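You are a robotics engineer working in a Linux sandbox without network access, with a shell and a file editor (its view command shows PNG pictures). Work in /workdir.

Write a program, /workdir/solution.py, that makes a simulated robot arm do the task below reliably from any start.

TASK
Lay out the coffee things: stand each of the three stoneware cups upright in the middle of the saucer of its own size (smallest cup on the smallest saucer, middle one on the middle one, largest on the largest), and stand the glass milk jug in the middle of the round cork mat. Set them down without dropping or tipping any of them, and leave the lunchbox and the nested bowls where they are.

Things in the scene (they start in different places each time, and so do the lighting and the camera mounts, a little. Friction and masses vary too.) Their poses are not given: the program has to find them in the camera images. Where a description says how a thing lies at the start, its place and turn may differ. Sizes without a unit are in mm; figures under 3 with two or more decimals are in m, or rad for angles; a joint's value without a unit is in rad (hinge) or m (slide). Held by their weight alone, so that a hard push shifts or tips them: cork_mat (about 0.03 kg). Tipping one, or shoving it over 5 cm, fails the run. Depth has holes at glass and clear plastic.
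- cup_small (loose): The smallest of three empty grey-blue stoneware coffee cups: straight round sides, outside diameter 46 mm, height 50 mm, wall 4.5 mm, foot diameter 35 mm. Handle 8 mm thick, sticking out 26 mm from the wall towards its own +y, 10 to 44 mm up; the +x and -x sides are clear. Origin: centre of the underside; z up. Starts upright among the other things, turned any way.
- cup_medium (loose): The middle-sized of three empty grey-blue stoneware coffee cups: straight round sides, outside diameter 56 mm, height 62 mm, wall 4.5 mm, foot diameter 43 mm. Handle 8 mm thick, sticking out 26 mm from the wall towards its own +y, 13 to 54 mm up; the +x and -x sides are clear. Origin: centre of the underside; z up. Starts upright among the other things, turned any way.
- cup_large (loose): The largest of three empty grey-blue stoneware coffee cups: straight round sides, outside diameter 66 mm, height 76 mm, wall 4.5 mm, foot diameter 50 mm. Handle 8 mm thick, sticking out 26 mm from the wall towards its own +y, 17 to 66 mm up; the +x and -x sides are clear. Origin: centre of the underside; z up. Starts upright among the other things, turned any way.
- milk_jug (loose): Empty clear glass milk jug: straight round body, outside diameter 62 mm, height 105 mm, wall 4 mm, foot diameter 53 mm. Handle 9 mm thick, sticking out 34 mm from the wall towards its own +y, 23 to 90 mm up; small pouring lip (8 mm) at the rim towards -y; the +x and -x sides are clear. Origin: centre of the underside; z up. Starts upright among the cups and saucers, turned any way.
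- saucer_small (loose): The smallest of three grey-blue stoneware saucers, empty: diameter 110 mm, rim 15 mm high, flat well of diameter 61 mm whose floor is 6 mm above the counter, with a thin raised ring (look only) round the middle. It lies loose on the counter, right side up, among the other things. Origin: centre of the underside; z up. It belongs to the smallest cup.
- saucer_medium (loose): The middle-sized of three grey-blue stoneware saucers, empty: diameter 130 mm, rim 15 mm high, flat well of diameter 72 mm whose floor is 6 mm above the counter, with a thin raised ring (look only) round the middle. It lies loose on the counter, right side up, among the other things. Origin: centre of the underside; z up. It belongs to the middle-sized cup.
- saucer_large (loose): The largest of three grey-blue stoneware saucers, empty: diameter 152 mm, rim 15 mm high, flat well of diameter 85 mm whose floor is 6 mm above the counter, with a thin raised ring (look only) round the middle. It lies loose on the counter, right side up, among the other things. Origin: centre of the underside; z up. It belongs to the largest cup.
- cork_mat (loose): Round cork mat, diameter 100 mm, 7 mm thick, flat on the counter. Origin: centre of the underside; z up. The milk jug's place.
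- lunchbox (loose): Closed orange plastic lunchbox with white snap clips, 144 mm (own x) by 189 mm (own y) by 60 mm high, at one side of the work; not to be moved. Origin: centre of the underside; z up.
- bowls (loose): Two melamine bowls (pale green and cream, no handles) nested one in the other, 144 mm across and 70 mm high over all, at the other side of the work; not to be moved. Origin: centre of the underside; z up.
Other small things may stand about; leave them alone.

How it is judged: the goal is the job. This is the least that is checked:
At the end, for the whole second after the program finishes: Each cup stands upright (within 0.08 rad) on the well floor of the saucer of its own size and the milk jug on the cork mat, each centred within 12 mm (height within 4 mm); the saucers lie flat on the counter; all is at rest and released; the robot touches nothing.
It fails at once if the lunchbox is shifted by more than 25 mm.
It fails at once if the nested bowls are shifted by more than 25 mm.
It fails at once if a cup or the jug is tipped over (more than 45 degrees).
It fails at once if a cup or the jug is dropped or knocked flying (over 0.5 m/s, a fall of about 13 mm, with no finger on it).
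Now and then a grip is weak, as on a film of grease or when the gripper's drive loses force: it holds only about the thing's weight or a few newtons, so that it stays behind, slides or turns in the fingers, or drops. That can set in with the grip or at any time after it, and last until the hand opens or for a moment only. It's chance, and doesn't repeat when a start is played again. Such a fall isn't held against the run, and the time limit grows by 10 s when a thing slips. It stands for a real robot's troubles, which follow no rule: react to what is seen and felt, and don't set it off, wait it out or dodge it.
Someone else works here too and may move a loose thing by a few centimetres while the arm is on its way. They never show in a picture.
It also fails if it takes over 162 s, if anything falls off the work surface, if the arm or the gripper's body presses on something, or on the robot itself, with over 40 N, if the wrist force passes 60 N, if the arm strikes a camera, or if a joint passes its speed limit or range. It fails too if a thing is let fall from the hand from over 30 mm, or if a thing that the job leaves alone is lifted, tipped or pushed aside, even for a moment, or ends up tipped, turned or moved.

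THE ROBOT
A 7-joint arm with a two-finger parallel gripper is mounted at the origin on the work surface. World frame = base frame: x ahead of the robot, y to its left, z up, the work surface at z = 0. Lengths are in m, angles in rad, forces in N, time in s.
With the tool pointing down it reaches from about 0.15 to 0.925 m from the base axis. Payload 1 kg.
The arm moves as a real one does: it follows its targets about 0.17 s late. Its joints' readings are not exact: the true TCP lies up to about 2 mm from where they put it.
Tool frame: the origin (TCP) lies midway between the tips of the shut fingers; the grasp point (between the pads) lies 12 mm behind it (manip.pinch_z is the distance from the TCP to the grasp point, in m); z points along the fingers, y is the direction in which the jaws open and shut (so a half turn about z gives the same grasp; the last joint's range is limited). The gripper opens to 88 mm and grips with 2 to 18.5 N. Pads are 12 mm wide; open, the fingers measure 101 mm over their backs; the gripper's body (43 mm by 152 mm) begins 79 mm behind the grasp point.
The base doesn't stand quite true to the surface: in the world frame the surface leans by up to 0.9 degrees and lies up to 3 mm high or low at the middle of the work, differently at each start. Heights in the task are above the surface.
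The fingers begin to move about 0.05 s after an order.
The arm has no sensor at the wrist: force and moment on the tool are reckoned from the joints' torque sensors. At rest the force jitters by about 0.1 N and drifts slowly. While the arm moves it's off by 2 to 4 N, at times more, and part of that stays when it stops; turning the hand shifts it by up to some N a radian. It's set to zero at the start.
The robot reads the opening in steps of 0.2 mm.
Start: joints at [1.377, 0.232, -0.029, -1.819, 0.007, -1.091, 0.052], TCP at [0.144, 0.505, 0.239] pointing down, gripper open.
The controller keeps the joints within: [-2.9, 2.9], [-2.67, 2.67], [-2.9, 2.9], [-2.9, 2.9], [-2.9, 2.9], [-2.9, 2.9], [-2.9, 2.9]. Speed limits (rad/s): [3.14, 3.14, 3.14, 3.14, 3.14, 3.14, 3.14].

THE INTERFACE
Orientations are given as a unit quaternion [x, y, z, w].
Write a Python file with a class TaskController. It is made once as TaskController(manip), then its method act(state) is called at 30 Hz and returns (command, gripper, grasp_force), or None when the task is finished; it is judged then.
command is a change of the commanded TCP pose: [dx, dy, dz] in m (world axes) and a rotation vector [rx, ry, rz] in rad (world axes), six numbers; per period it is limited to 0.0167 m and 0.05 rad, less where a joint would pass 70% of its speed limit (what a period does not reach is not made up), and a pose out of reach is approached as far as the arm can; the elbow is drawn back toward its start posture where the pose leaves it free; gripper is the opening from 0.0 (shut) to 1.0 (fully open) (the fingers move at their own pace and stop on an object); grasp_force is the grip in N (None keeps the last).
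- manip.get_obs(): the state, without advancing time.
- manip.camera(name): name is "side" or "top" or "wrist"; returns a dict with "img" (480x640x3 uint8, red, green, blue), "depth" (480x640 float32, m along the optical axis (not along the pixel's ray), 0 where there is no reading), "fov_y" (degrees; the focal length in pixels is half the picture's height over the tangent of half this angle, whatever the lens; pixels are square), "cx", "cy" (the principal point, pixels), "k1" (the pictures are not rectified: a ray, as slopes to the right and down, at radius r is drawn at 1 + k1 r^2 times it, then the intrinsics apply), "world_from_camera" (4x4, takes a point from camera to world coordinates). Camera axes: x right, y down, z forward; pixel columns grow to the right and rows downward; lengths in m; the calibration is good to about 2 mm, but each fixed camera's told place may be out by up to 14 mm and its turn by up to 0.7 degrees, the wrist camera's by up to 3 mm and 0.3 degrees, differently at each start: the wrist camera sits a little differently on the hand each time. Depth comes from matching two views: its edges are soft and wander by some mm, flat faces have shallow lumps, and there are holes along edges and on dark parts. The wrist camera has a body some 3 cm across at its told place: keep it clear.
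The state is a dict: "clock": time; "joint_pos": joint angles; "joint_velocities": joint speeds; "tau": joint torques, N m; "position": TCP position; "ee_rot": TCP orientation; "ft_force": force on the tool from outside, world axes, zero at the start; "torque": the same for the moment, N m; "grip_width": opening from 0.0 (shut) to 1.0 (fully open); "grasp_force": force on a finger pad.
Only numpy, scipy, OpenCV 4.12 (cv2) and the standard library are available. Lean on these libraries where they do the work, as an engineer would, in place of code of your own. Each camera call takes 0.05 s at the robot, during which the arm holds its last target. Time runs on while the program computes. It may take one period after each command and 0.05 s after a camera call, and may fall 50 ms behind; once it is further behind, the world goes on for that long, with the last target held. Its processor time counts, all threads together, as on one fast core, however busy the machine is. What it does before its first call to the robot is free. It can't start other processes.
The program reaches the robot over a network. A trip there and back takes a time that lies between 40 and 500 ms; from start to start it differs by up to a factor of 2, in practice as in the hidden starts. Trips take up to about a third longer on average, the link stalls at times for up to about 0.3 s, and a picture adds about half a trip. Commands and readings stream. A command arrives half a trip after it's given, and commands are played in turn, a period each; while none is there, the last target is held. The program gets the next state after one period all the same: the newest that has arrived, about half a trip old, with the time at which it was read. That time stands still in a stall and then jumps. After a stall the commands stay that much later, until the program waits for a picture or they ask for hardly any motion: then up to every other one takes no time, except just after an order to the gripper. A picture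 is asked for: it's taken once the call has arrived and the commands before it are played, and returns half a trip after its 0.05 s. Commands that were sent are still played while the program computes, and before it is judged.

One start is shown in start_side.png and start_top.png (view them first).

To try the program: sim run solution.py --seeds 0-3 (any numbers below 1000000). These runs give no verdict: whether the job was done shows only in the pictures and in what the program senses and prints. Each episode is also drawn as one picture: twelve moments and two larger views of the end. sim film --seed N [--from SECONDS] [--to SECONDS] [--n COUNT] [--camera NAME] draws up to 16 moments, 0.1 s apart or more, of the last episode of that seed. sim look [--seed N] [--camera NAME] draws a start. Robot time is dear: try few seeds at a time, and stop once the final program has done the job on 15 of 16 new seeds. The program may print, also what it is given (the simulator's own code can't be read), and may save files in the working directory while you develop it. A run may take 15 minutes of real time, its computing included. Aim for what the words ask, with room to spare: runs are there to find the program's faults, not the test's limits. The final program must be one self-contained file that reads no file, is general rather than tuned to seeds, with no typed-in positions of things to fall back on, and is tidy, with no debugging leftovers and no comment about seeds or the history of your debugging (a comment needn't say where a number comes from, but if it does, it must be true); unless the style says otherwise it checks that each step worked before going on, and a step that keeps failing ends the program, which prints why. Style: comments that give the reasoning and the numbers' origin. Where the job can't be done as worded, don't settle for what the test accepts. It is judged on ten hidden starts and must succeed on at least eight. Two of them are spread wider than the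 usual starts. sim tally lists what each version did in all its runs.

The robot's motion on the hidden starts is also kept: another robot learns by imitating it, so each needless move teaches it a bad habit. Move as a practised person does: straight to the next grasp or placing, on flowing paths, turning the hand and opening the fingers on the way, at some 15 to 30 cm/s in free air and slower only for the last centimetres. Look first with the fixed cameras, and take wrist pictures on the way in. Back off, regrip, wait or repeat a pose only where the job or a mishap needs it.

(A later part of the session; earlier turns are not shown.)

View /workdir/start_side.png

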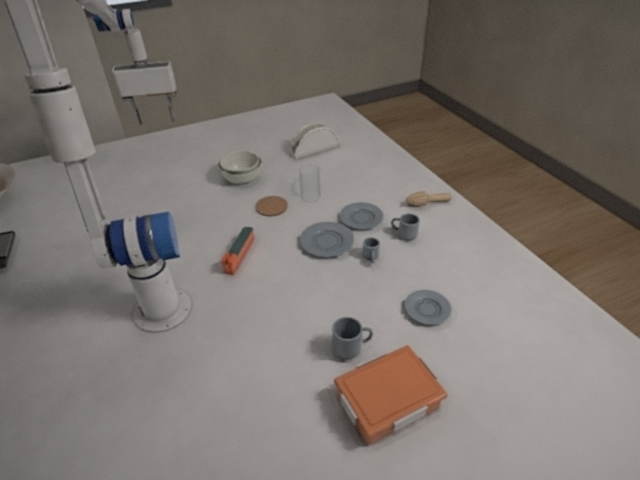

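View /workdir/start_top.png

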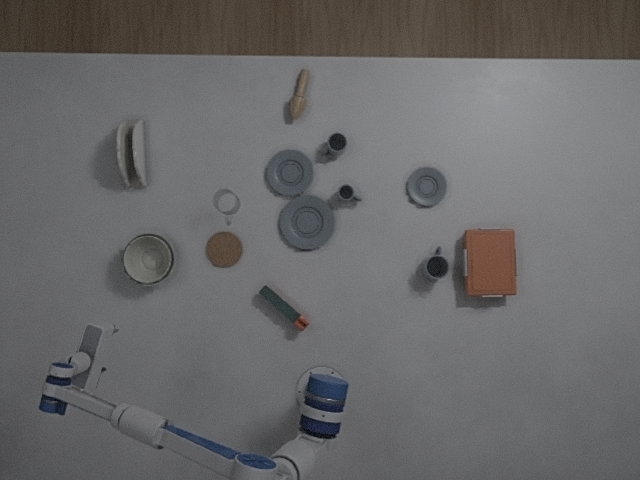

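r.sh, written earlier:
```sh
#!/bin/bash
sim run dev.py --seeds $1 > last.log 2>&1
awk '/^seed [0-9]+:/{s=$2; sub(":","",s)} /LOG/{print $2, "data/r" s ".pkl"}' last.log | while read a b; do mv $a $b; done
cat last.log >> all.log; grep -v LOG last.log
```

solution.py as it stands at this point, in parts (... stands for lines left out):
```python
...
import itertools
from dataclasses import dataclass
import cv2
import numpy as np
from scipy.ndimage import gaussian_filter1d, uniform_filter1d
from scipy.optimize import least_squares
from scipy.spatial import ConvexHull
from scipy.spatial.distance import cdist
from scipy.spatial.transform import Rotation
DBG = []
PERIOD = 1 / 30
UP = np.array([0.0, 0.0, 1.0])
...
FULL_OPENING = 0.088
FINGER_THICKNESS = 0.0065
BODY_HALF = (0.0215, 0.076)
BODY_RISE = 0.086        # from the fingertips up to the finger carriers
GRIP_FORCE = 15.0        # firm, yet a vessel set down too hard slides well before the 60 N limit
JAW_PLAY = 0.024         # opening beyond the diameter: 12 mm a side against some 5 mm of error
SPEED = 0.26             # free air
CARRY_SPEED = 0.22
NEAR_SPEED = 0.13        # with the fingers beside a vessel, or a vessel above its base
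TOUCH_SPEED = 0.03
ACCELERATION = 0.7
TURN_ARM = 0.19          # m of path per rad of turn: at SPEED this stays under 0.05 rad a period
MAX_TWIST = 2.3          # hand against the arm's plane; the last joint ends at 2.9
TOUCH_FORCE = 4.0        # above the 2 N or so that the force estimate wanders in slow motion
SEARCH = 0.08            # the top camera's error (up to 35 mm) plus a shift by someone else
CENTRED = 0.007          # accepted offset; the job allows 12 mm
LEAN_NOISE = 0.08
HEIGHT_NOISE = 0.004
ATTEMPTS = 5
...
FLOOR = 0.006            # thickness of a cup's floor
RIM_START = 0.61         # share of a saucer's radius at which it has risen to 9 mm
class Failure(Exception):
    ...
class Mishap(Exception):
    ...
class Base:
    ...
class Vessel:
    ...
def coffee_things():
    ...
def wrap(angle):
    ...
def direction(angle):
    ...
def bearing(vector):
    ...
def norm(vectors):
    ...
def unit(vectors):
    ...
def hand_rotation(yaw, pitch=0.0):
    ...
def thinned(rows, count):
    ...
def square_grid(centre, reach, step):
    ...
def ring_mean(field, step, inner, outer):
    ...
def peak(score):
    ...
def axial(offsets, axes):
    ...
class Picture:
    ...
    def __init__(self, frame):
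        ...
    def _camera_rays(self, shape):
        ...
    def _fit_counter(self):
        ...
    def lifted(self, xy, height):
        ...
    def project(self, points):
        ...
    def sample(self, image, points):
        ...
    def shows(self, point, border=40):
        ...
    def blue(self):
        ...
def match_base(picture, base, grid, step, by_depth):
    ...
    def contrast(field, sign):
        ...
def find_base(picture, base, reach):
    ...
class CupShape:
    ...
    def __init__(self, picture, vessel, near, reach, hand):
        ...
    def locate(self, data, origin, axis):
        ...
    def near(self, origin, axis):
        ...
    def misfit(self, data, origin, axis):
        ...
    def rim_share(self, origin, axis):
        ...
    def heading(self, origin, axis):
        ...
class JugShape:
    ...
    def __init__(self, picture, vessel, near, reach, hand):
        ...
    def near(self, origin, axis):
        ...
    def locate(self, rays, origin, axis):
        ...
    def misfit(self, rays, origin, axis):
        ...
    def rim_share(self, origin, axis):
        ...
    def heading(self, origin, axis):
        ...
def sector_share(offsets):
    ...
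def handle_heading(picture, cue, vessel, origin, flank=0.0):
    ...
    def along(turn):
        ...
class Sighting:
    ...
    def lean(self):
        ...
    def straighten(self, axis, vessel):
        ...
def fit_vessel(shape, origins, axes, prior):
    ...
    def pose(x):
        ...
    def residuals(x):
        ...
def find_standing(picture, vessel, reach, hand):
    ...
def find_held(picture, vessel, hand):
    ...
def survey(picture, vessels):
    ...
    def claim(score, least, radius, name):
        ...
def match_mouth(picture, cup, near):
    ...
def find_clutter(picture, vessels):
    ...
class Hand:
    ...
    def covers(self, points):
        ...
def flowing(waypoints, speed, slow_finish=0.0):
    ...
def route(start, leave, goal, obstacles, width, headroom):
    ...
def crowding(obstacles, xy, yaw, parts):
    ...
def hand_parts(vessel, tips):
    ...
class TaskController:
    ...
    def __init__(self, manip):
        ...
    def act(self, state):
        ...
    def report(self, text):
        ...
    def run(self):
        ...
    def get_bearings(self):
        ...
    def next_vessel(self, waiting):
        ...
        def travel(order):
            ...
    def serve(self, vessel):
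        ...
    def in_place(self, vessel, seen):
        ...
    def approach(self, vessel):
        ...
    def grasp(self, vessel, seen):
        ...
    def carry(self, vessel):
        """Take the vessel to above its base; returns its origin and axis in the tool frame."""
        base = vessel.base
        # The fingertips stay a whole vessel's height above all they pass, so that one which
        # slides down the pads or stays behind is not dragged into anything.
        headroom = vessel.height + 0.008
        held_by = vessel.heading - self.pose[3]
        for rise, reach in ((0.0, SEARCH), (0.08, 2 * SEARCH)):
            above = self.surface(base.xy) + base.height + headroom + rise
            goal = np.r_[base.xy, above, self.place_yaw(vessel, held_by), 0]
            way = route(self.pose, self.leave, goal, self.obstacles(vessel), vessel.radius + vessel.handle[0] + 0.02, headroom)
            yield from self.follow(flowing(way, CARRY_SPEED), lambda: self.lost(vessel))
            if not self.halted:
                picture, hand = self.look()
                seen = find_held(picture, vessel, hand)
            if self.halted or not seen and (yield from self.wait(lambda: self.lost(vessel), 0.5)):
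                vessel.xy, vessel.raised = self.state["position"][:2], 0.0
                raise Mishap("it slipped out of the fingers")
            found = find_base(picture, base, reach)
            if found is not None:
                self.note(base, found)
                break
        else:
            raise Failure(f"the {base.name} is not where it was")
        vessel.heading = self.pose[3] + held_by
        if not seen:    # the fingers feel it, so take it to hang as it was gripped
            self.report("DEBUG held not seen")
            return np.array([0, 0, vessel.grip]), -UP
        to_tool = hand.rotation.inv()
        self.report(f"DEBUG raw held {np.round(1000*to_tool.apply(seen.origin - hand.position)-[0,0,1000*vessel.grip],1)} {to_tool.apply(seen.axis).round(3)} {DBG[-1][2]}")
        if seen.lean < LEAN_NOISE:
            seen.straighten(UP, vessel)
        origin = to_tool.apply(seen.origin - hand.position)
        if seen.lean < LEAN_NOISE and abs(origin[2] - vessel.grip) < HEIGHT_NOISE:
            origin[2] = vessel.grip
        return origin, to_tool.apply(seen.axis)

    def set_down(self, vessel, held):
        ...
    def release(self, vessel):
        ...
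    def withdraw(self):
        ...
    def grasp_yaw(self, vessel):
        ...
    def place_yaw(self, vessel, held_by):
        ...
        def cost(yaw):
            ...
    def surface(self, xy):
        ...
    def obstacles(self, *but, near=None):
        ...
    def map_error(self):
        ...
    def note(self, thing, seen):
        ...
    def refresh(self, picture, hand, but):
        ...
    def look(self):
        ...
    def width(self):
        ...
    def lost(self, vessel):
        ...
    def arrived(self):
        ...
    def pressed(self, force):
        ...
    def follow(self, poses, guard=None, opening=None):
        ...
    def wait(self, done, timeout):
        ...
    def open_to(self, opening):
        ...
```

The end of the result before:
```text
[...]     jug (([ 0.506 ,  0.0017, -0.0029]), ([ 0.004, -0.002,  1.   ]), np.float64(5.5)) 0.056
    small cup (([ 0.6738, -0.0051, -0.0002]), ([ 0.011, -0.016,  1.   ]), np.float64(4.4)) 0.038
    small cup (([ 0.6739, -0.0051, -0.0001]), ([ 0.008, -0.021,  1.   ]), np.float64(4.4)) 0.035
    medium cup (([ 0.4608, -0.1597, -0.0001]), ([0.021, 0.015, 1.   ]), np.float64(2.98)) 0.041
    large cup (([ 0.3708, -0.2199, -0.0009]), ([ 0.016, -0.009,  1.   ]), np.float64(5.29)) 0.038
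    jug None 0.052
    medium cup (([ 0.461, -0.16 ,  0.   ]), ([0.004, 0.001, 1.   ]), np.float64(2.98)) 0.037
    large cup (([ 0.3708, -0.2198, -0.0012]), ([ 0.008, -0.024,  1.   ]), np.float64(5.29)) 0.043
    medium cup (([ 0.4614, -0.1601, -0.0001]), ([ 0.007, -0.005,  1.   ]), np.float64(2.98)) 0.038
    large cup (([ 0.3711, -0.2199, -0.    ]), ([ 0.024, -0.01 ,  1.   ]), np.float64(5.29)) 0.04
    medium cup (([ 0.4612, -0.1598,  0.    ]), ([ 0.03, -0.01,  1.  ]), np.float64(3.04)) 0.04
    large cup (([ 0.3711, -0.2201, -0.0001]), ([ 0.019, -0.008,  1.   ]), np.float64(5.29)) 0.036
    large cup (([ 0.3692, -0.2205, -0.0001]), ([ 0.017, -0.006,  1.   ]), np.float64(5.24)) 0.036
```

```bash
cd /workdir; sed -i 's/{DBG\[-1\]\[2\]}/{DBG[-1]}/' solution.py; ./r.sh 0-1
```

```text
seed 0: ran (34.25 s, 0.52 s of it while the program computed)
  peaks (forces smoothed over 0.04 s; joint_speed as a share of its limit): {'wrist_N': 9.48, 'joint_speed': 0.29}
  printed:
       3.7 s  DEBUG medium cup heading err 0.05 lean 0.000 raised -0.3
       7.0 s  DEBUG raw held [0.4 2.5 1.3] [-0.006  0.002 -1.   ] ('medium cup', array([-0.005, -0.005,  1.   ]), np.float64(0.83))
       7.0 s  DEBUG held [ 0.1  2.6 26. ] swing 0.001 corr [ -1.8   4.7 -51.1]
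       8.4 s  DEBUG down, F=[ 0.9 -1.7  2.7] dz=2.3
       8.6 s  medium cup stands 0.3 mm off centre, leaning 0.00 rad DEBUG True 5.9 (array([ 0.002, -0.012,  1.   ]), np.float64(1.0))
      11.3 s  DEBUG small cup heading err -0.05 lean 0.000 raised 0.0
      14.5 s  DEBUG raw held [1.7 2.6 1.3] [-0.01  0.   -1.  ] ('small cup', array([-0.008,  0.005,  1.   ]), np.float64(0.83))
      14.5 s  DEBUG held [ 1.3  2.6 20. ] swing -0.000 corr [ -2.1   1.9 -48.3]
      15.9 s  DEBUG down, F=[ 0.9 -4.   4.1] dz=2.1
      16.1 s  small cup stands 0.5 mm off centre, leaning 0.00 rad DEBUG True 5.8 (array([ 0.001, -0.005,  1.   ]), np.float64(1.0))
      17.9 s  DEBUG jug heading err 0.00 lean 0.000 raised -4.0
      22.2 s  DEBUG raw held [0.2 1.6 3.4] [ 0.009  0.007 -1.   ] ('jug', array([ 0.009, -0.008,  1.   ]), np.float64(0.96))
      22.2 s  DEBUG held [ 0.9  2.1 60. ] swing -0.000 corr [ -4.1   0.2 -55.6]
      23.6 s  DEBUG down, F=[ 1.7 -4.7  4. ] dz=2.3
      23.8 s  jug stands 0.6 mm off centre, leaning 0.00 rad DEBUG True 4.9 (array([ 0.008, -0.009,  1.   ]), np.float64(0.96))
      26.3 s  DEBUG large cup heading err -0.05 lean 0.000 raised -0.1
      29.6 s  DEBUG raw held [0.7 2.3 1.3] [-0.003  0.002 -1.   ] ('large cup', array([-0.002, -0.004,  1.   ]), np.float64(0.92))
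      29.6 s  DEBUG held [ 0.5  2.4 35. ] swing 0.001 corr [ -1.2   0.9 -58.6]
      31.4 s  DEBUG down, F=[ 2.6 -1.6  0.5] dz=2.3
      31.6 s  large cup stands 1.6 mm off centre, leaning 0.00 rad DEBUG True 5.9 (array([ 0.001, -0.007,  1.   ]), np.float64(1.0))
      32.7 s  all four things are in place
seed 1: ran (35.38 s, 0.38 s of it while the program computed)
  peaks (forces smoothed over 0.04 s; joint_speed as a share of its limit): {'wrist_N': 12.3, 'joint_speed': 0.28}
  printed:
       3.2 s  DEBUG medium cup heading err -0.05 lean 0.000 raised -0.3
       3.2 s  DEBUG medium cup moved [ 10. -24.] first=True
       7.4 s  DEBUG raw held [-0.2 -1.1  2.7] [ 0.008  0.001 -1.   ] ('medium cup', array([0.008, 0.005, 1.   ]), np.float64(0.83))
       7.4 s  DEBUG held [ 0.2 -1.  26. ] swing -0.002 corr [ -1.5  -1.4 -54.1]
       8.7 s  DEBUG down, F=[-2.8  0.9  6.6] dz=2.4
       8.9 s  medium cup stands 1.6 mm off centre, leaning 0.00 rad DEBUG True 5.2 (array([0.014, 0.001, 1.   ]), np.float64(1.0))
      11.2 s  DEBUG large cup heading err 0.00 lean 0.000 raised -0.2
      14.5 s  DEBUG raw held [ 0.9 -0.9  2.5] [ 0.004 -0.003 -1.   ] ('large cup', array([ 0.004, -0.001,  1.   ]), np.float64(0.88))
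      14.5 s  DEBUG held [ 1.1 -1.  35. ] swing 0.000 corr [ -4.    0.4 -58.7]
      15.8 s  DEBUG down, F=[-5.7  2.8  1.5] dz=2.4
      16.0 s  large cup stands 0.6 mm off centre, leaning 0.00 rad DEBUG True 5.2 (array([0.02 , 0.003, 1.   ]), np.float64(1.0))
      18.4 s  DEBUG jug heading err -0.05 lean 0.000 raised -6.8
      23.1 s  DEBUG raw held [-0.3 -0.1 -0.2] [ 0.014 -0.008 -1.   ] ('jug', array([ 0.015, -0.007,  1.   ]), np.float64(0.96))
      23.1 s  DEBUG held [ 0.8 -0.7 60. ] swing -0.001 corr [  1.5  -1.8 -54.2]
      24.5 s  DEBUG creep
      24.9 s  DEBUG creep
      25.2 s  DEBUG creep
      25.6 s  DEBUG creep
      25.7 s  DEBUG down, F=[-3.7  3.6 -1.4] dz=2.2
      25.9 s  jug stands 0.5 mm off centre, leaning 0.00 rad DEBUG True 2.8 (array([ 0.019, -0.005,  1.   ]), np.float64(0.96))
      28.4 s  DEBUG small cup heading err -0.05 lean 0.000 raised -0.6
      31.5 s  DEBUG raw held [ 1.3 -1.   2.4] [-0.005  0.    -1.   ] ('small cup', array([-0.006, -0.005,  1.   ]), np.float64(0.88))
      31.5 s  DEBUG held [ 1.1 -1.  20. ] swing 0.003 corr [ -1.5  -2.4 -47.8]
      32.7 s  DEBUG down, F=[-2.8 -0.3  8.6] dz=2.3
      32.9 s  small cup stands 1.0 mm off centre, leaning 0.00 rad DEBUG True 5.3 (array([0.008, 0.001, 1.   ]), np.float64(1.0))
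      33.9 s  all four things are in place
seed 0 drawn, picture: /workdir/pics/film_16_0.png
seed 1 drawn, picture: /workdir/pics/film_16_1.png
2 run
```

View /workdir/pics/film_16_1.png

```bash
cd /workdir; cat > lg.py <<'E'
import pickle,sys,numpy as np
np.set_printoptions(suppress=True,linewidth=200)
log,pics=pickle.load(open(f'data/r{sys.argv[1]}.pkl','rb')); a,b=map(float,sys.argv[2:4]); k=int(sys.argv[4]) if len(sys.argv)>4 else 1
I={p[2]:n for n,p in enumerate(pics)}
for i,(st,p,g) in enumerate(log):
    if a<=st['clock']<=b and (i%k==0 or i in I): print(f"{st['clock']:.2f} cmd",(1000*p[:3]).round(1),p[3:].round(2),'pos',(1000*st['position']).round(1),'F',st['ft_force'].round(1),f"g {g*88:.0f} w {st['grip_width']*88:.1f} f {st['grasp_force']:.1f}",'PIC%d'%I[i] if i in I else '')
E
cat > pv.py <<'E'
import pickle,sys,cv2,numpy as np
from solution import Picture
log,pics=pickle.load(open(f'data/r{sys.argv[1]}.pkl','rb')); t=[]
for i in sys.argv[2:]:
    c=pics[int(i)][1]; P=Picture(c); h=cv2.applyColorMap(np.uint8(np.clip((P.heights+.005)/.17,0,1)*255),cv2.COLORMAP_TURBO); h[~P.valid]=0
    t.append(np.vstack([cv2.convertScaleAbs(c['img'][...,::-1],alpha=1.4),h]))
cv2.imwrite('m.png',np.hstack(t))
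E
python3 lg.py 1 3 9.5 2; python3 lg.py 1 18.3 20.5 2;  python3 lg.py 1 23.5 26.2 2; python3 pv.py 1 3 4 9 10
```

View /workdir/m.png

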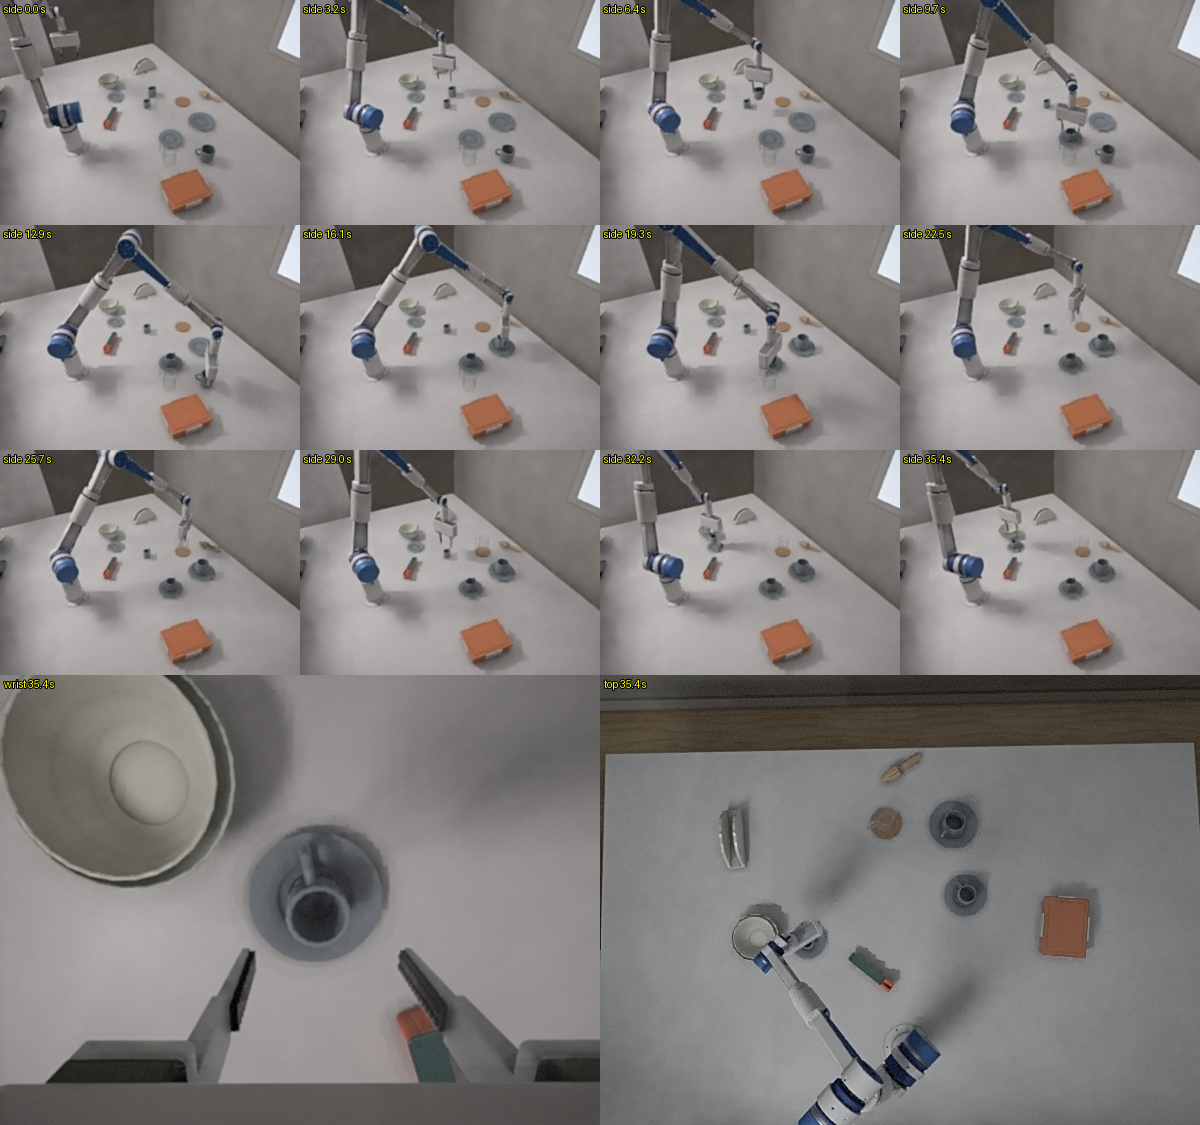

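```text
3.05 cmd [542.3 228.8 103. ] [0.73 0.  ] pos [493.3 260.1 125.7] F [-0.7  0.5  0.4] g 80 w 79.9 f 0.0 
3.12 cmd [544.5 227.3 102.1] [0.73 0.  ] pos [506.  250.9 120.3] F [-0.8  0.6 -0.2] g 80 w 79.9 f 0.0 
3.17 cmd [545.2 226.5 101.6] [0.73 0.  ] pos [516.1 243.6 115.9] F [-1.   0.1  0.4] g 80 w 79.9 f 0.0 PIC2
3.53 cmd [546.2 224.2 100.6] [0.73 0.  ] pos [544.1 226.6 103.2] F [-1.2  1.  -0. ] g 80 w 79.9 f 0.0 
3.60 cmd [548.2 219.3  98.2] [0.73 0.  ] pos [544.5 227.  103.1] F [-1.   0.9 -0.1] g 80 w 79.9 f 0.0 
3.67 cmd [550.8 212.9  94. ] [0.73 0.  ] pos [544.6 227.4 103. ] F [-1.3  0.8 -0. ] g 80 w 79.9 f 0.0 
3.73 cmd [552.9 207.7  87.7] [0.73 0.  ] pos [544.8 227.5 102.9] F [-1.2  0.9 -0.4] g 80 w 79.9 f 0.0 
3.80 cmd [554.1 204.9  80. ] [0.73 0.  ] pos [545.5 227.  102.6] F [-1.4  1.6 -0.7] g 80 w 79.9 f 0.0 
3.87 cmd [554.6 203.8  71.7] [0.73 0.  ] pos [547.2 225.1 101.8] F [-1.8  1.5 -0.3] g 80 w 79.9 f 0.0 
3.93 cmd [554.7 203.5  63.3] [0.73 0.  ] pos [549.6 221.1  99.7] F [-0.8  1.4  0.8] g 80 w 79.9 f 0.0 
4.00 cmd [554.7 203.4  55. ] [0.73 0.  ] pos [551.7 215.5  95.5] F [-1.7  0.8  0.1] g 80 w 79.9 f 0.0 
4.07 cmd [554.7 203.4  46.6] [0.73 0.  ] pos [553.4 210.3  89.4] F [-1.3  1.2 -0.1] g 80 w 79.9 f 0.0 
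4.13 cmd [554.7 203.4  38.4] [0.73 0.  ] pos [554.4 206.7  82. ] F [-0.8 -0.1 -0. ] g 80 w 79.9 f 0.0 
4.20 cmd [554.7 203.4  32.6] [0.73 0.  ] pos [554.8 204.8  73.9] F [-1.2 -0.5  0.2] g 80 w 79.9 f 0.0 
4.27 cmd [554.7 203.4  29.9] [0.73 0.  ] pos [554.9 204.1  65.5] F [-1.4  0.1  0.4] g 80 w 79.9 f 0.0 
4.33 cmd [554.7 203.4  29.3] [0.73 0.  ] pos [554.9 204.   57.2] F [-2.   0.4  0.3] g 0 w 79.9 f 0.0 
4.40 cmd [554.7 203.4  29.3] [0.73 0.  ] pos [554.8 204.   48.9] F [-1.7  0.1 -0.2] g 0 w 79.9 f 0.0 
4.47 cmd [554.7 203.4  29.3] [0.73 0.  ] pos [554.6 204.   41.3] F [-1.6 -0.6 -0.3] g 0 w 79.9 f 0.0 
4.53 cmd [554.7 203.4  29.3] [0.73 0.  ] pos [554.4 203.9  35.5] F [-1.3 -0.4 -0.6] g 0 w 79.9 f 0.0 
4.60 cmd [554.7 203.4  29.3] [0.73 0.  ] pos [554.4 203.9  32.2] F [-1.3 -0.2  0. ] g 0 w 74.9 f 0.0 
4.67 cmd [554.7 203.4  29.3] [0.73 0.  ] pos [554.6 203.9  30.9] F [-1.6 -0.1  0.3] g 0 w 64.1 f 0.0 
4.73 cmd [554.7 203.4  29.9] [0.73 0.  ] pos [555.1 203.9  30.6] F [-2.2 -0.   2.7] g 0 w 55.4 f 14.8 
4.80 cmd [554.7 203.4  32.8] [0.73 0.  ] pos [555.4 203.9  30.6] F [-2.6  0.1  6.6] g 0 w 55.4 f 14.8 
4.86 cmd [554.7 203.4  38.9] [0.73 0.  ] pos [555.7 204.   30.6] F [-2.4 -0.3  5.7] g 0 w 55.4 f 14.8 
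4.93 cmd [554.7 203.4  48. ] [0.73 0.  ] pos [555.9 204.   30.6] F [-2.6 -0.4  6.2] g 0 w 55.4 f 14.8 
5.00 cmd [554.7 203.4  60.2] [0.73 0.  ] pos [555.9 204.   30.6] F [-1.8 -0.4  4. ] g 0 w 55.4 f 14.8 
5.07 cmd [554.7 203.4  74.7] [0.73 0.  ] pos [555.4 204.   30.7] F [-1.2 -0.1 -1.4] g 0 w 55.4 f 14.8 
5.13 cmd [554.7 203.4  89.2] [0.73 0.  ] pos [553.5 203.7  32.4] F [-0.9  0.3 -1.4] g 0 w 55.4 f 14.8 
5.20 cmd [554.4 202.4 102.9] [0.73 0.  ] pos [552.4 203.3  37.5] F [-0.7  0.7 -1.8] g 0 w 55.4 f 14.8 
5.27 cmd [553.6 198.7 112.9] [0.73 0.  ] pos [552.1 203.   46.2] F [-1.3  0.9 -2.5] g 0 w 55.4 f 14.8 
5.33 cmd [551.9 191.6 119.5] [0.73 0.  ] pos [552.9 203.2  58.2] F [-1.4  0.6 -2.1] g 0 w 55.4 f 14.8 
5.40 cmd [549.1 180.  124.3] [0.73 0.  ] pos [553.6 203.4  71.8] F [-0.8 -0.3 -1.1] g 0 w 55.4 f 14.8 
5.47 cmd [545.8 166.2 127.4] [0.73 0.  ] pos [553.9 203.4  85.8] F [-1.3 -0.2 -1.7] g 0 w 55.4 f 14.8 
5.53 cmd [542.5 152.3 129.5] [0.73 0.  ] pos [554.  202.3  98.7] F [-0.5  1.  -1.7] g 0 w 55.4 f 14.8 
5.60 cmd [539.1 138.2 131. ] [0.72 0.  ] pos [553.4 199.  109.2] F [-2.6  1.2 -1.9] g 0 w 55.4 f 14.8 
5.67 cmd [535.8 124.1 132.1] [0.72 0.  ] pos [552.7 193.  117.5] F [-1.3  0.7 -1.6] g 0 w 55.4 f 14.8 
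5.73 cmd [532.4 110.  133.1] [0.72 0.  ] pos [550.3 183.6 123.1] F [-1.2  1.4 -0.6] g 0 w 55.4 f 14.8 
5.80 cmd [529.1  95.9 134.1] [0.72 0.  ] pos [547.  170.7 126.6] F [-0.8  0.  -1.7] g 0 w 55.4 f 14.8 
5.86 cmd [525.7  81.8 134.9] [0.72 0.  ] pos [543.8 158.  128.7] F [-1.4 -0.1 -1.6] g 0 w 55.4 f 14.8 
5.93 cmd [522.3  67.7 135.6] [0.72 0.  ] pos [539.7 141.5 130.7] F [-1.5  1.3 -1.4] g 0 w 55.4 f 14.8 
6.00 cmd [519.   53.6 136. ] [0.72 0.  ] pos [536.4 127.2 132.2] F [-2.2  0.1 -1.5] g 0 w 55.4 f 14.8 
6.07 cmd [515.6  39.4 135.9] [0.72 0.  ] pos [533.1 113.1 133.3] F [-0.   0.8 -1.5] g 0 w 55.4 f 14.8 
6.13 cmd [512.3  25.3 135. ] [0.72 0.  ] pos [529.7  99.1 134.3] F [-1.5  0.9 -2.2] g 0 w 55.4 f 14.8 
6.20 cmd [508.9  11.3 133.2] [0.72 0.  ] pos [526.3  85.  135.2] F [-2.4  1.1 -1.6] g 0 w 55.4 f 14.8 
6.27 cmd [505.6  -2.7 131.1] [0.72 0.  ] pos [522.9  70.9 135.9] F [-2.1  0.9 -1.8] g 0 w 55.4 f 14.8 
6.33 cmd [502.3 -16.6 128.9] [0.72 0.  ] pos [519.6  56.8 136.3] F [-1.7  0.9 -1.7] g 0 w 55.4 f 14.8 
6.39 cmd [498.9 -30.6 126.4] [0.71 0.  ] pos [516.7  44.5 136.3] F [-2.1  0.7 -0.7] g 0 w 55.4 f 14.8 
6.47 cmd [495.6 -44.5 123.9] [0.71 0.  ] pos [513.   28.6 135.5] F [-0.5  0.4 -2.1] g 0 w 55.4 f 14.8 
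6.53 cmd [492.3 -58.4 121.2] [0.71 0.  ] pos [509.6  14.6 134. ] F [-0.3  0.8 -1.6] g 0 w 55.4 f 14.8 
6.59 cmd [489.  -72.2 118.4] [0.71 0.  ] pos [506.6   2.4 132.4] F [-0.4  0.5 -1.5] g 0 w 55.4 f 14.8 
6.67 cmd [485.7 -86.1 115.5] [0.71 0.  ] pos [502.8 -13.3 130. ] F [-1.1  1.1 -0.6] g 0 w 55.4 f 14.8 
6.73 cmd [482.4 -99.9 112.5] [0.71 0.  ] pos [499.5 -27.2 127.6] F [-1.1  0.4 -1.7] g 0 w 55.4 f 14.8 
6.80 cmd [ 479.1 -113.7  109.4] [0.71 0.  ] pos [496.1 -41.  125.3] F [-0.1  0.8 -1.6] g 0 w 55.4 f 14.8 
6.87 cmd [ 475.8 -127.5  106.2] [0.71 0.  ] pos [493.  -54.9 123.3] F [-0.5  1.4 -1.6] g 0 w 55.4 f 14.8 
6.93 cmd [ 472.6 -141.3  102.9] [0.71 0.  ] pos [489.8 -68.7 121. ] F [ 0.   0.9 -1.4] g 0 w 55.4 f 14.8 
7.00 cmd [ 469.3 -155.    99.6] [0.71 0.  ] pos [486.5 -82.5 118.2] F [ 0.2  0.4 -0.8] g 0 w 55.4 f 14.8 
7.07 cmd [ 466.2 -168.    96.5] [0.71 0.  ] pos [483.2 -96.3 115.3] F [-1.  -0.8 -1.3] g 0 w 55.4 f 14.8 
7.13 cmd [ 463.8 -178.1   94. ] [0.71 0.  ] pos [ 479.9 -110.1  112.2] F [-1.8  0.3 -0.8] g 0 w 55.4 f 14.8 
7.20 cmd [ 462.1 -185.3   92.2] [0.71 0.  ] pos [ 476.6 -123.9  109. ] F [-1.3 -0.1 -1.4] g 0 w 55.4 f 14.8 
7.27 cmd [ 461.  -189.6   91.2] [0.71 0.  ] pos [ 473.4 -137.6  105.8] F [-1.4  0.  -1.4] g 0 w 55.4 f 14.8 
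7.33 cmd [ 460.7 -191.1   90.8] [0.71 0.  ] pos [ 470.1 -151.2  102.6] F [-1.4  0.5 -1. ] g 0 w 55.4 f 14.8 
7.37 cmd [ 460.6 -191.1   90.2] [ 0.71 -0.  ] pos [ 468.4 -157.7  101. ] F [-0.9 -0.3 -0.6] g 0 w 55.4 f 14.8 PIC3
7.69 cmd [ 460.6 -191.2   89.3] [ 0.71 -0.  ] pos [ 459.5 -189.9   92.1] F [-0.7  0.4 -1.5] g 0 w 55.4 f 14.8 
7.76 cmd [ 460.2 -191.5   85. ] [ 0.71 -0.  ] pos [ 460.1 -190.2   91.9] F [-0.5  0.4 -0.9] g 0 w 55.4 f 14.8 
7.82 cmd [ 459.7 -192.    77.7] [ 0.71 -0.  ] pos [ 460.4 -190.2   91.8] F [-0.6  0.3 -0.8] g 0 w 55.4 f 14.8 
7.89 cmd [ 459.4 -192.3   69.3] [ 0.71 -0.  ] pos [ 460.7 -190.1   91.7] F [-0.6  0.2 -0.9] g 0 w 55.4 f 14.8 
7.96 cmd [ 459.3 -192.5   60.9] [ 0.71 -0.  ] pos [ 461.1 -190.3   91.2] F [-0.5 -0.1 -0.7] g 0 w 55.4 f 14.8 
8.03 cmd [ 459.2 -192.5   52.5] [ 0.71 -0.  ] pos [ 462.1 -190.8   89.9] F [-0.3 -0.2 -0.3] g 0 w 55.4 f 14.8 
8.09 cmd [ 459.2 -192.5   45.1] [ 0.71 -0.  ] pos [ 462.5 -191.4   86.1] F [-0.7  0.1  0.3] g 0 w 55.4 f 14.8 
8.16 cmd [ 459.2 -192.5   40.7] [ 0.71 -0.  ] pos [ 461.7 -191.7   79.6] F [-0.2  0.7 -0.3] g 0 w 55.4 f 14.8 
8.22 cmd [ 459.2 -192.5   38.5] [ 0.71 -0.  ] pos [ 460.6 -191.9   71.6] F [-0.9  0.8 -1.2] g 0 w 55.4 f 14.8 
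8.29 cmd [ 459.2 -192.5   36.6] [ 0.71 -0.  ] pos [ 460.  -191.9   63.2] F [-1.7 -0.6 -0.2] g 0 w 55.4 f 14.8 
8.36 cmd [ 459.2 -192.5   35.7] [ 0.71 -0.  ] pos [ 459.5 -191.9   55. ] F [-1.6 -1.  -1. ] g 0 w 55.4 f 14.8 
8.43 cmd [ 459.2 -192.5   35.7] [ 0.71 -0.  ] pos [ 459.2 -191.9   48. ] F [-1.9  0.1 -1.7] g 0 w 55.4 f 14.8 
8.48 cmd [ 459.2 -192.5   35.7] [ 0.71 -0.  ] pos [ 459.  -191.8   43.7] F [-1.4  0.2 -1. ] g 0 w 55.4 f 14.8 
8.56 cmd [ 459.2 -192.5   35.7] [ 0.71 -0.  ] pos [ 459.2 -191.9   40.2] F [-1.7  0.1 -0.8] g 0 w 55.4 f 14.8 
8.62 cmd [ 459.2 -192.5   35.7] [ 0.71 -0.  ] pos [ 459.4 -191.9   38.3] F [-1.7  0.4 -0.7] g 0 w 55.4 f 14.8 
8.69 cmd [ 459.2 -192.5   35.7] [ 0.71 -0.  ] pos [ 459.7 -192.3   38. ] F [-3.2  1.1  8.2] g 80 w 55.4 f 14.8 
8.75 cmd [ 459.2 -192.5   35.7] [ 0.71 -0.  ] pos [ 460.1 -192.5   38. ] F [-3.4  1.5 10.4] g 80 w 55.4 f 14.8 
8.82 cmd [ 459.2 -192.5   35.7] [ 0.71 -0.  ] pos [ 460.3 -192.7   38. ] F [-3.9  1.8 13.2] g 80 w 55.4 f 14.8 
8.86 cmd [ 459.2 -192.5   36.3] [ 0.71 -0.  ] pos [ 460.4 -192.7   38. ] F [-4.   1.8 13.3] g 80 w 55.4 f 14.8 PIC4
9.18 cmd [ 459.2 -192.5   37.2] [ 0.71 -0.  ] pos [ 459.6 -192.    36.4] F [-1.4 -0.   0.5] g 80 w 79.9 f 0.0 
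9.25 cmd [ 459.2 -192.5   41.7] [ 0.71 -0.  ] pos [ 459.5 -192.    36.3] F [-1.5  0.1  0.5] g 80 w 79.9 f 0.0 
9.32 cmd [ 459.2 -192.5   49.3] [ 0.71 -0.  ] pos [ 459.5 -192.    36.3] F [-1.6  0.2  0.5] g 80 w 79.9 f 0.0 
9.38 cmd [ 459.2 -192.5   59.9] [ 0.71 -0.  ] pos [ 459.5 -192.    36.3] F [-1.6  0.1  0.5] g 80 w 79.9 f 0.0 
9.45 cmd [ 459.2 -192.5   73.6] [ 0.71 -0.  ] pos [ 459.4 -192.    36.3] F [-1.3 -0.   0.4] g 80 w 79.9 f 0.0 
18.32 cmd [ 380.2 -316.8  146.7] [-1.01  0.  ] pos [ 425.3 -293.4  150.7] F [-4.   2.2  0. ] g 86 w 86.0 f 0.0 
18.38 cmd [ 379.7 -316.9  146.1] [-1.01  0.  ] pos [ 411.7 -300.4  149.8] F [-4.3  3.2  0.5] g 86 w 86.0 f 0.0 PIC8
18.82 cmd [ 379.7 -316.   143.3] [-1.01  0.  ] pos [ 380.2 -316.8  147.5] F [-3.1  2.8 -0.4] g 86 w 86.0 f 0.0 
18.88 cmd [ 379.8 -314.2  137.5] [-1.01  0.  ] pos [ 380.  -316.8  147.4] F [-3.   2.6 -0.3] g 86 w 86.0 f 0.0 
18.95 cmd [ 379.9 -312.4  129.2] [-1.  0.] pos [ 379.9 -316.8  147.4] F [-2.9  2.5 -0.3] g 86 w 86.0 f 0.0 
19.02 cmd [ 379.9 -311.3  120.7] [-1.  0.] pos [ 379.8 -316.9  147.3] F [-3.1  2.3 -0.2] g 86 w 86.0 f 0.0 
19.08 cmd [ 379.9 -310.8  112.1] [-1.  0.] pos [ 380.  -316.7  146.6] F [-3.2  2.  -0. ] g 86 w 86.0 f 0.0 
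19.14 cmd [ 379.9 -310.7  103.5] [-1.  0.] pos [ 380.3 -316.   144.8] F [-3.7  2.1  0.7] g 86 w 86.0 f 0.0 
19.22 cmd [ 379.9 -310.7   94.9] [-1. -0.] pos [ 380.5 -314.5  139.2] F [-3.7  2.4  0.7] g 86 w 86.0 f 0.0 
19.27 cmd [ 379.9 -310.7   86.3] [-1. -0.] pos [ 380.4 -313.   132.8] F [-3.   2.4 -0. ] g 86 w 86.0 f 0.0 
19.35 cmd [ 379.9 -310.7   77.7] [-1. -0.] pos [ 380.2 -311.4  123.3] F [-2.9  3.1  0.1] g 86 w 86.0 f 0.0 
19.42 cmd [ 379.9 -310.7   69.2] [-1. -0.] pos [ 380.1 -310.7  114.6] F [-3.9  2.7 -0.1] g 86 w 86.0 f 0.0 
19.48 cmd [ 379.9 -310.7   63.1] [-1. -0.] pos [ 380.1 -310.4  106. ] F [-3.8  1.9  0.5] g 86 w 86.0 f 0.0 
19.54 cmd [ 379.9 -310.7   60.3] [-1. -0.] pos [ 380.1 -310.3   98.4] F [-4.4  2.6 -0.1] g 86 w 86.0 f 0.0 
19.62 cmd [ 379.9 -310.7   59.6] [-1. -0.] pos [ 380.1 -310.3   88.7] F [-4.3  2.9  0.7] g 0 w 86.0 f 0.0 
19.68 cmd [ 379.9 -310.7   59.6] [-1. -0.] pos [ 380.1 -310.3   80.2] F [-5.4  2.6  0.9] g 0 w 86.0 f 0.0 
19.75 cmd [ 379.9 -310.7   59.6] [-1. -0.] pos [ 379.9 -310.2   72.3] F [-4.8  2.2 -0.3] g 0 w 86.0 f 0.0 
19.82 cmd [ 379.9 -310.7   59.6] [-1. -0.] pos [ 379.7 -310.    66.2] F [-4.4  2.4 -0.1] g 0 w 86.0 f 0.0 
19.88 cmd [ 379.9 -310.7   59.6] [-1. -0.] pos [ 379.7 -310.    62.7] F [-4.3  1.9 -0.6] g 0 w 80.8 f 0.0 
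19.95 cmd [ 379.9 -310.7   59.6] [-1. -0.] pos [ 379.9 -310.    61.3] F [-4.1  2.3  0.1] g 0 w 70.2 f 0.0 
20.02 cmd [ 379.9 -310.7   60.3] [-1. -0.] pos [ 380.1 -310.3   61. ] F [-4.3  2.9  2.8] g 0 w 62.4 f 15.0 
20.08 cmd [ 379.9 -310.7   63.1] [-1. -0.] pos [ 380.3 -310.6   61. ] F [-4.9  2.8  4.1] g 0 w 62.4 f 15.0 
20.15 cmd [ 379.9 -310.7   69.2] [-1. -0.] pos [ 380.5 -310.8   60.9] F [-4.9  3.1  5.5] g 0 w 62.4 f 15.0 
20.22 cmd [ 379.9 -310.7   78.4] [-1. -0.] pos [ 380.7 -310.9   60.9] F [-5.1  3.3  7.2] g 0 w 62.4 f 15.0 
20.28 cmd [ 379.9 -310.7   90.6] [-1. -0.] pos [ 380.7 -311.    61. ] F [-5.1  2.8  4. ] g 0 w 62.4 f 15.0 
20.35 cmd [ 379.9 -310.7  105.1] [-1. -0.] pos [ 380.5 -310.6   61.1] F [-4.3  2.4 -2.7] g 0 w 62.4 f 15.0 
20.42 cmd [ 380.2 -310.2  119.6] [-1. -0.] pos [ 379.1 -309.2   63. ] F [-3.8  2.7 -3.5] g 0 w 62.4 f 15.0 
20.48 cmd [ 381.5 -307.8  133.9] [-1. -0.] pos [ 377.9 -308.3   68. ] F [-4.   2.3 -3.6] g 0 w 62.4 f 15.0 
23.50 cmd [695.4  51.5 113.9] [-0.92 -0.  ] pos [694.3  53.5 123.9] F [-4.3  2.7 -1.8] g 0 w 62.4 f 15.0 
23.57 cmd [695.9  51.  105.7] [-0.92 -0.  ] pos [694.5  53.6 124. ] F [-4.3  2.7 -1.9] g 0 w 62.4 f 15.0 
23.63 cmd [696.1  50.7  97.3] [-0.92 -0.  ] pos [694.6  53.6 124. ] F [-4.2  2.8 -1.8] g 0 w 62.4 f 15.0 
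23.70 cmd [696.2  50.7  88.9] [-0.92 -0.  ] pos [694.9  53.2 123.1] F [-3.8  2.9 -1.7] g 0 w 62.4 f 15.0 
23.77 cmd [696.2  50.7  80.7] [-0.92 -0.  ] pos [696.   52.7 120.7] F [-4.4  2.7 -1.6] g 0 w 62.4 f 15.0 
23.83 cmd [696.2  50.7  74.7] [-0.92 -0.  ] pos [697.2  52.2 116. ] F [-2.9  2.1 -0.8] g 0 w 62.4 f 15.0 
23.90 cmd [696.2  50.7  71.7] [-0.92 -0.  ] pos [697.4  51.7 108.6] F [-3.8  2.9 -2. ] g 0 w 62.4 f 15.0 
23.96 cmd [696.2  50.7  69.8] [-0.92 -0.  ] pos [697.   51.4 101.1] F [-3.7  3.1 -2. ] g 0 w 62.4 f 15.0 
24.03 cmd [696.2  50.7  68.3] [-0.92 -0.  ] pos [696.6  51.2  91.3] F [-4.1  2.9 -2.3] g 0 w 62.4 f 15.0 
24.10 cmd [696.2  50.7  67.9] [-0.92 -0.  ] pos [696.2  51.1  83.4] F [-5.   1.8 -2.3] g 0 w 62.4 f 15.0 
24.17 cmd [696.2  50.7  67.9] [-0.92 -0.  ] pos [695.9  51.2  77.4] F [-4.9  3.1 -0.7] g 0 w 62.4 f 15.0 
24.23 cmd [696.2  50.7  67.9] [-0.92 -0.  ] pos [696.   51.2  73.6] F [-4.5  3.2 -1.3] g 0 w 62.4 f 15.0 
24.30 cmd [696.2  50.7  67.9] [-0.92 -0.  ] pos [696.2  51.2  71.3] F [-4.7  3.1 -1.2] g 0 w 62.4 f 15.0 
24.37 cmd [696.2  50.7  67.9] [-0.92 -0.  ] pos [696.4  51.2  70. ] F [-4.7  3.3 -1.4] g 0 w 62.4 f 15.0 
24.43 cmd [696.2  50.7  67.9] [-0.92 -0.  ] pos [696.5  51.2  69.3] F [-5.   3.3 -1.5] g 0 w 62.4 f 15.0 
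24.49 cmd [696.2  50.7  66.7] [-0.92 -0.  ] pos [696.5  51.2  69.1] F [-4.7  3.4 -1.5] g 0 w 62.4 f 15.0 
24.57 cmd [696.2  50.7  66.4] [-0.92 -0.  ] pos [696.5  51.2  69. ] F [-4.7  3.3 -1.5] g 0 w 62.4 f 15.0 
24.63 cmd [696.2  50.7  66.4] [-0.92 -0.  ] pos [696.4  51.2  68.9] F [-4.5  3.3 -1.5] g 0 w 62.4 f 15.0 
24.70 cmd [696.2  50.7  66.4] [-0.92 -0.  ] pos [696.3  51.1  68.7] F [-4.6  3.5 -1.4] g 0 w 62.4 f 15.0 
24.77 cmd [696.2  50.7  66.4] [-0.92 -0.  ] pos [696.3  51.1  68.4] F [-4.6  3.4 -1.3] g 0 w 62.4 f 15.0 
24.83 cmd [696.2  50.7  66.4] [-0.92 -0.  ] pos [696.4  51.1  67.8] F [-4.7  3.2 -1.5] g 0 w 62.4 f 15.0 
24.90 cmd [696.2  50.7  65.2] [-0.92 -0.  ] pos [696.3  51.1  67.3] F [-4.4  3.1 -1.3] g 0 w 62.4 f 15.0 
24.97 cmd [696.2  50.7  64.9] [-0.92 -0.  ] pos [696.2  51.1  67.1] F [-4.4  3.2 -1.5] g 0 w 62.4 f 15.0 
25.03 cmd [696.2  50.7  64.9] [-0.92 -0.  ] pos [696.2  51.1  67. ] F [-4.2  3.1 -1.4] g 0 w 62.4 f 15.0 
25.10 cmd [696.2  50.7  64.9] [-0.92 -0.  ] pos [696.1  51.1  66.9] F [-4.1  3.2 -1.4] g 0 w 62.4 f 15.0 
25.17 cmd [696.2  50.7  64.9] [-0.92 -0.  ] pos [696.2  51.1  66.7] F [-4.1  3.2 -1.1] g 0 w 62.4 f 15.0 
25.23 cmd [696.2  50.7  64.5] [-0.92 -0.  ] pos [696.2  51.1  66.1] F [-4.3  3.4 -1.1] g 0 w 62.4 f 15.0 
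25.30 cmd [696.2  50.7  63.4] [-0.92 -0.  ] pos [696.2  51.1  65.7] F [-4.1  3.4 -1.1] g 0 w 62.4 f 15.0 
25.37 cmd [696.2  50.7  63.4] [-0.92 -0.  ] pos [696.1  51.1  65.5] F [-4.1  3.5 -1.3] g 0 w 62.4 f 15.0 
25.43 cmd [696.2  50.7  63.4] [-0.92 -0.  ] pos [696.1  51.1  65.4] F [-4.1  3.4 -1.1] g 0 w 62.4 f 15.0 
25.50 cmd [696.2  50.7  63.4] [-0.92 -0.  ] pos [696.1  51.1  65.3] F [-4.2  3.4 -1.2] g 0 w 62.4 f 15.0 
25.57 cmd [696.2  50.7  63.4] [-0.92 -0.  ] pos [696.2  51.1  64.9] F [-4.1  3.4 -1.3] g 0 w 62.4 f 15.0 
25.63 cmd [696.2  50.7  62.2] [-0.92 -0.  ] pos [696.2  51.1  64.4] F [-4.   3.2 -1.4] g 0 w 62.4 f 15.0 
25.70 cmd [696.2  50.7  61.9] [-0.92 -0.  ] pos [696.1  51.1  64.1] F [-3.7  3.6 -1.4] g 86 w 62.4 f 15.0 
25.77 cmd [696.2  50.7  61.9] [-0.92 -0.  ] pos [696.1  51.1  64. ] F [-3.7  3.5 -1. ] g 86 w 62.4 f 15.0 
25.83 cmd [696.2  50.7  61.9] [-0.92 -0.  ] pos [696.1  51.1  64. ] F [-3.7  3.5 -0.9] g 86 w 62.4 f 15.0 
25.90 cmd [696.2  50.7  62.5] [-0.92 -0.  ] pos [696.2  51.1  63.9] F [-4.4  3.7  0.8] g 86 w 62.4 f 15.0 PIC10
```

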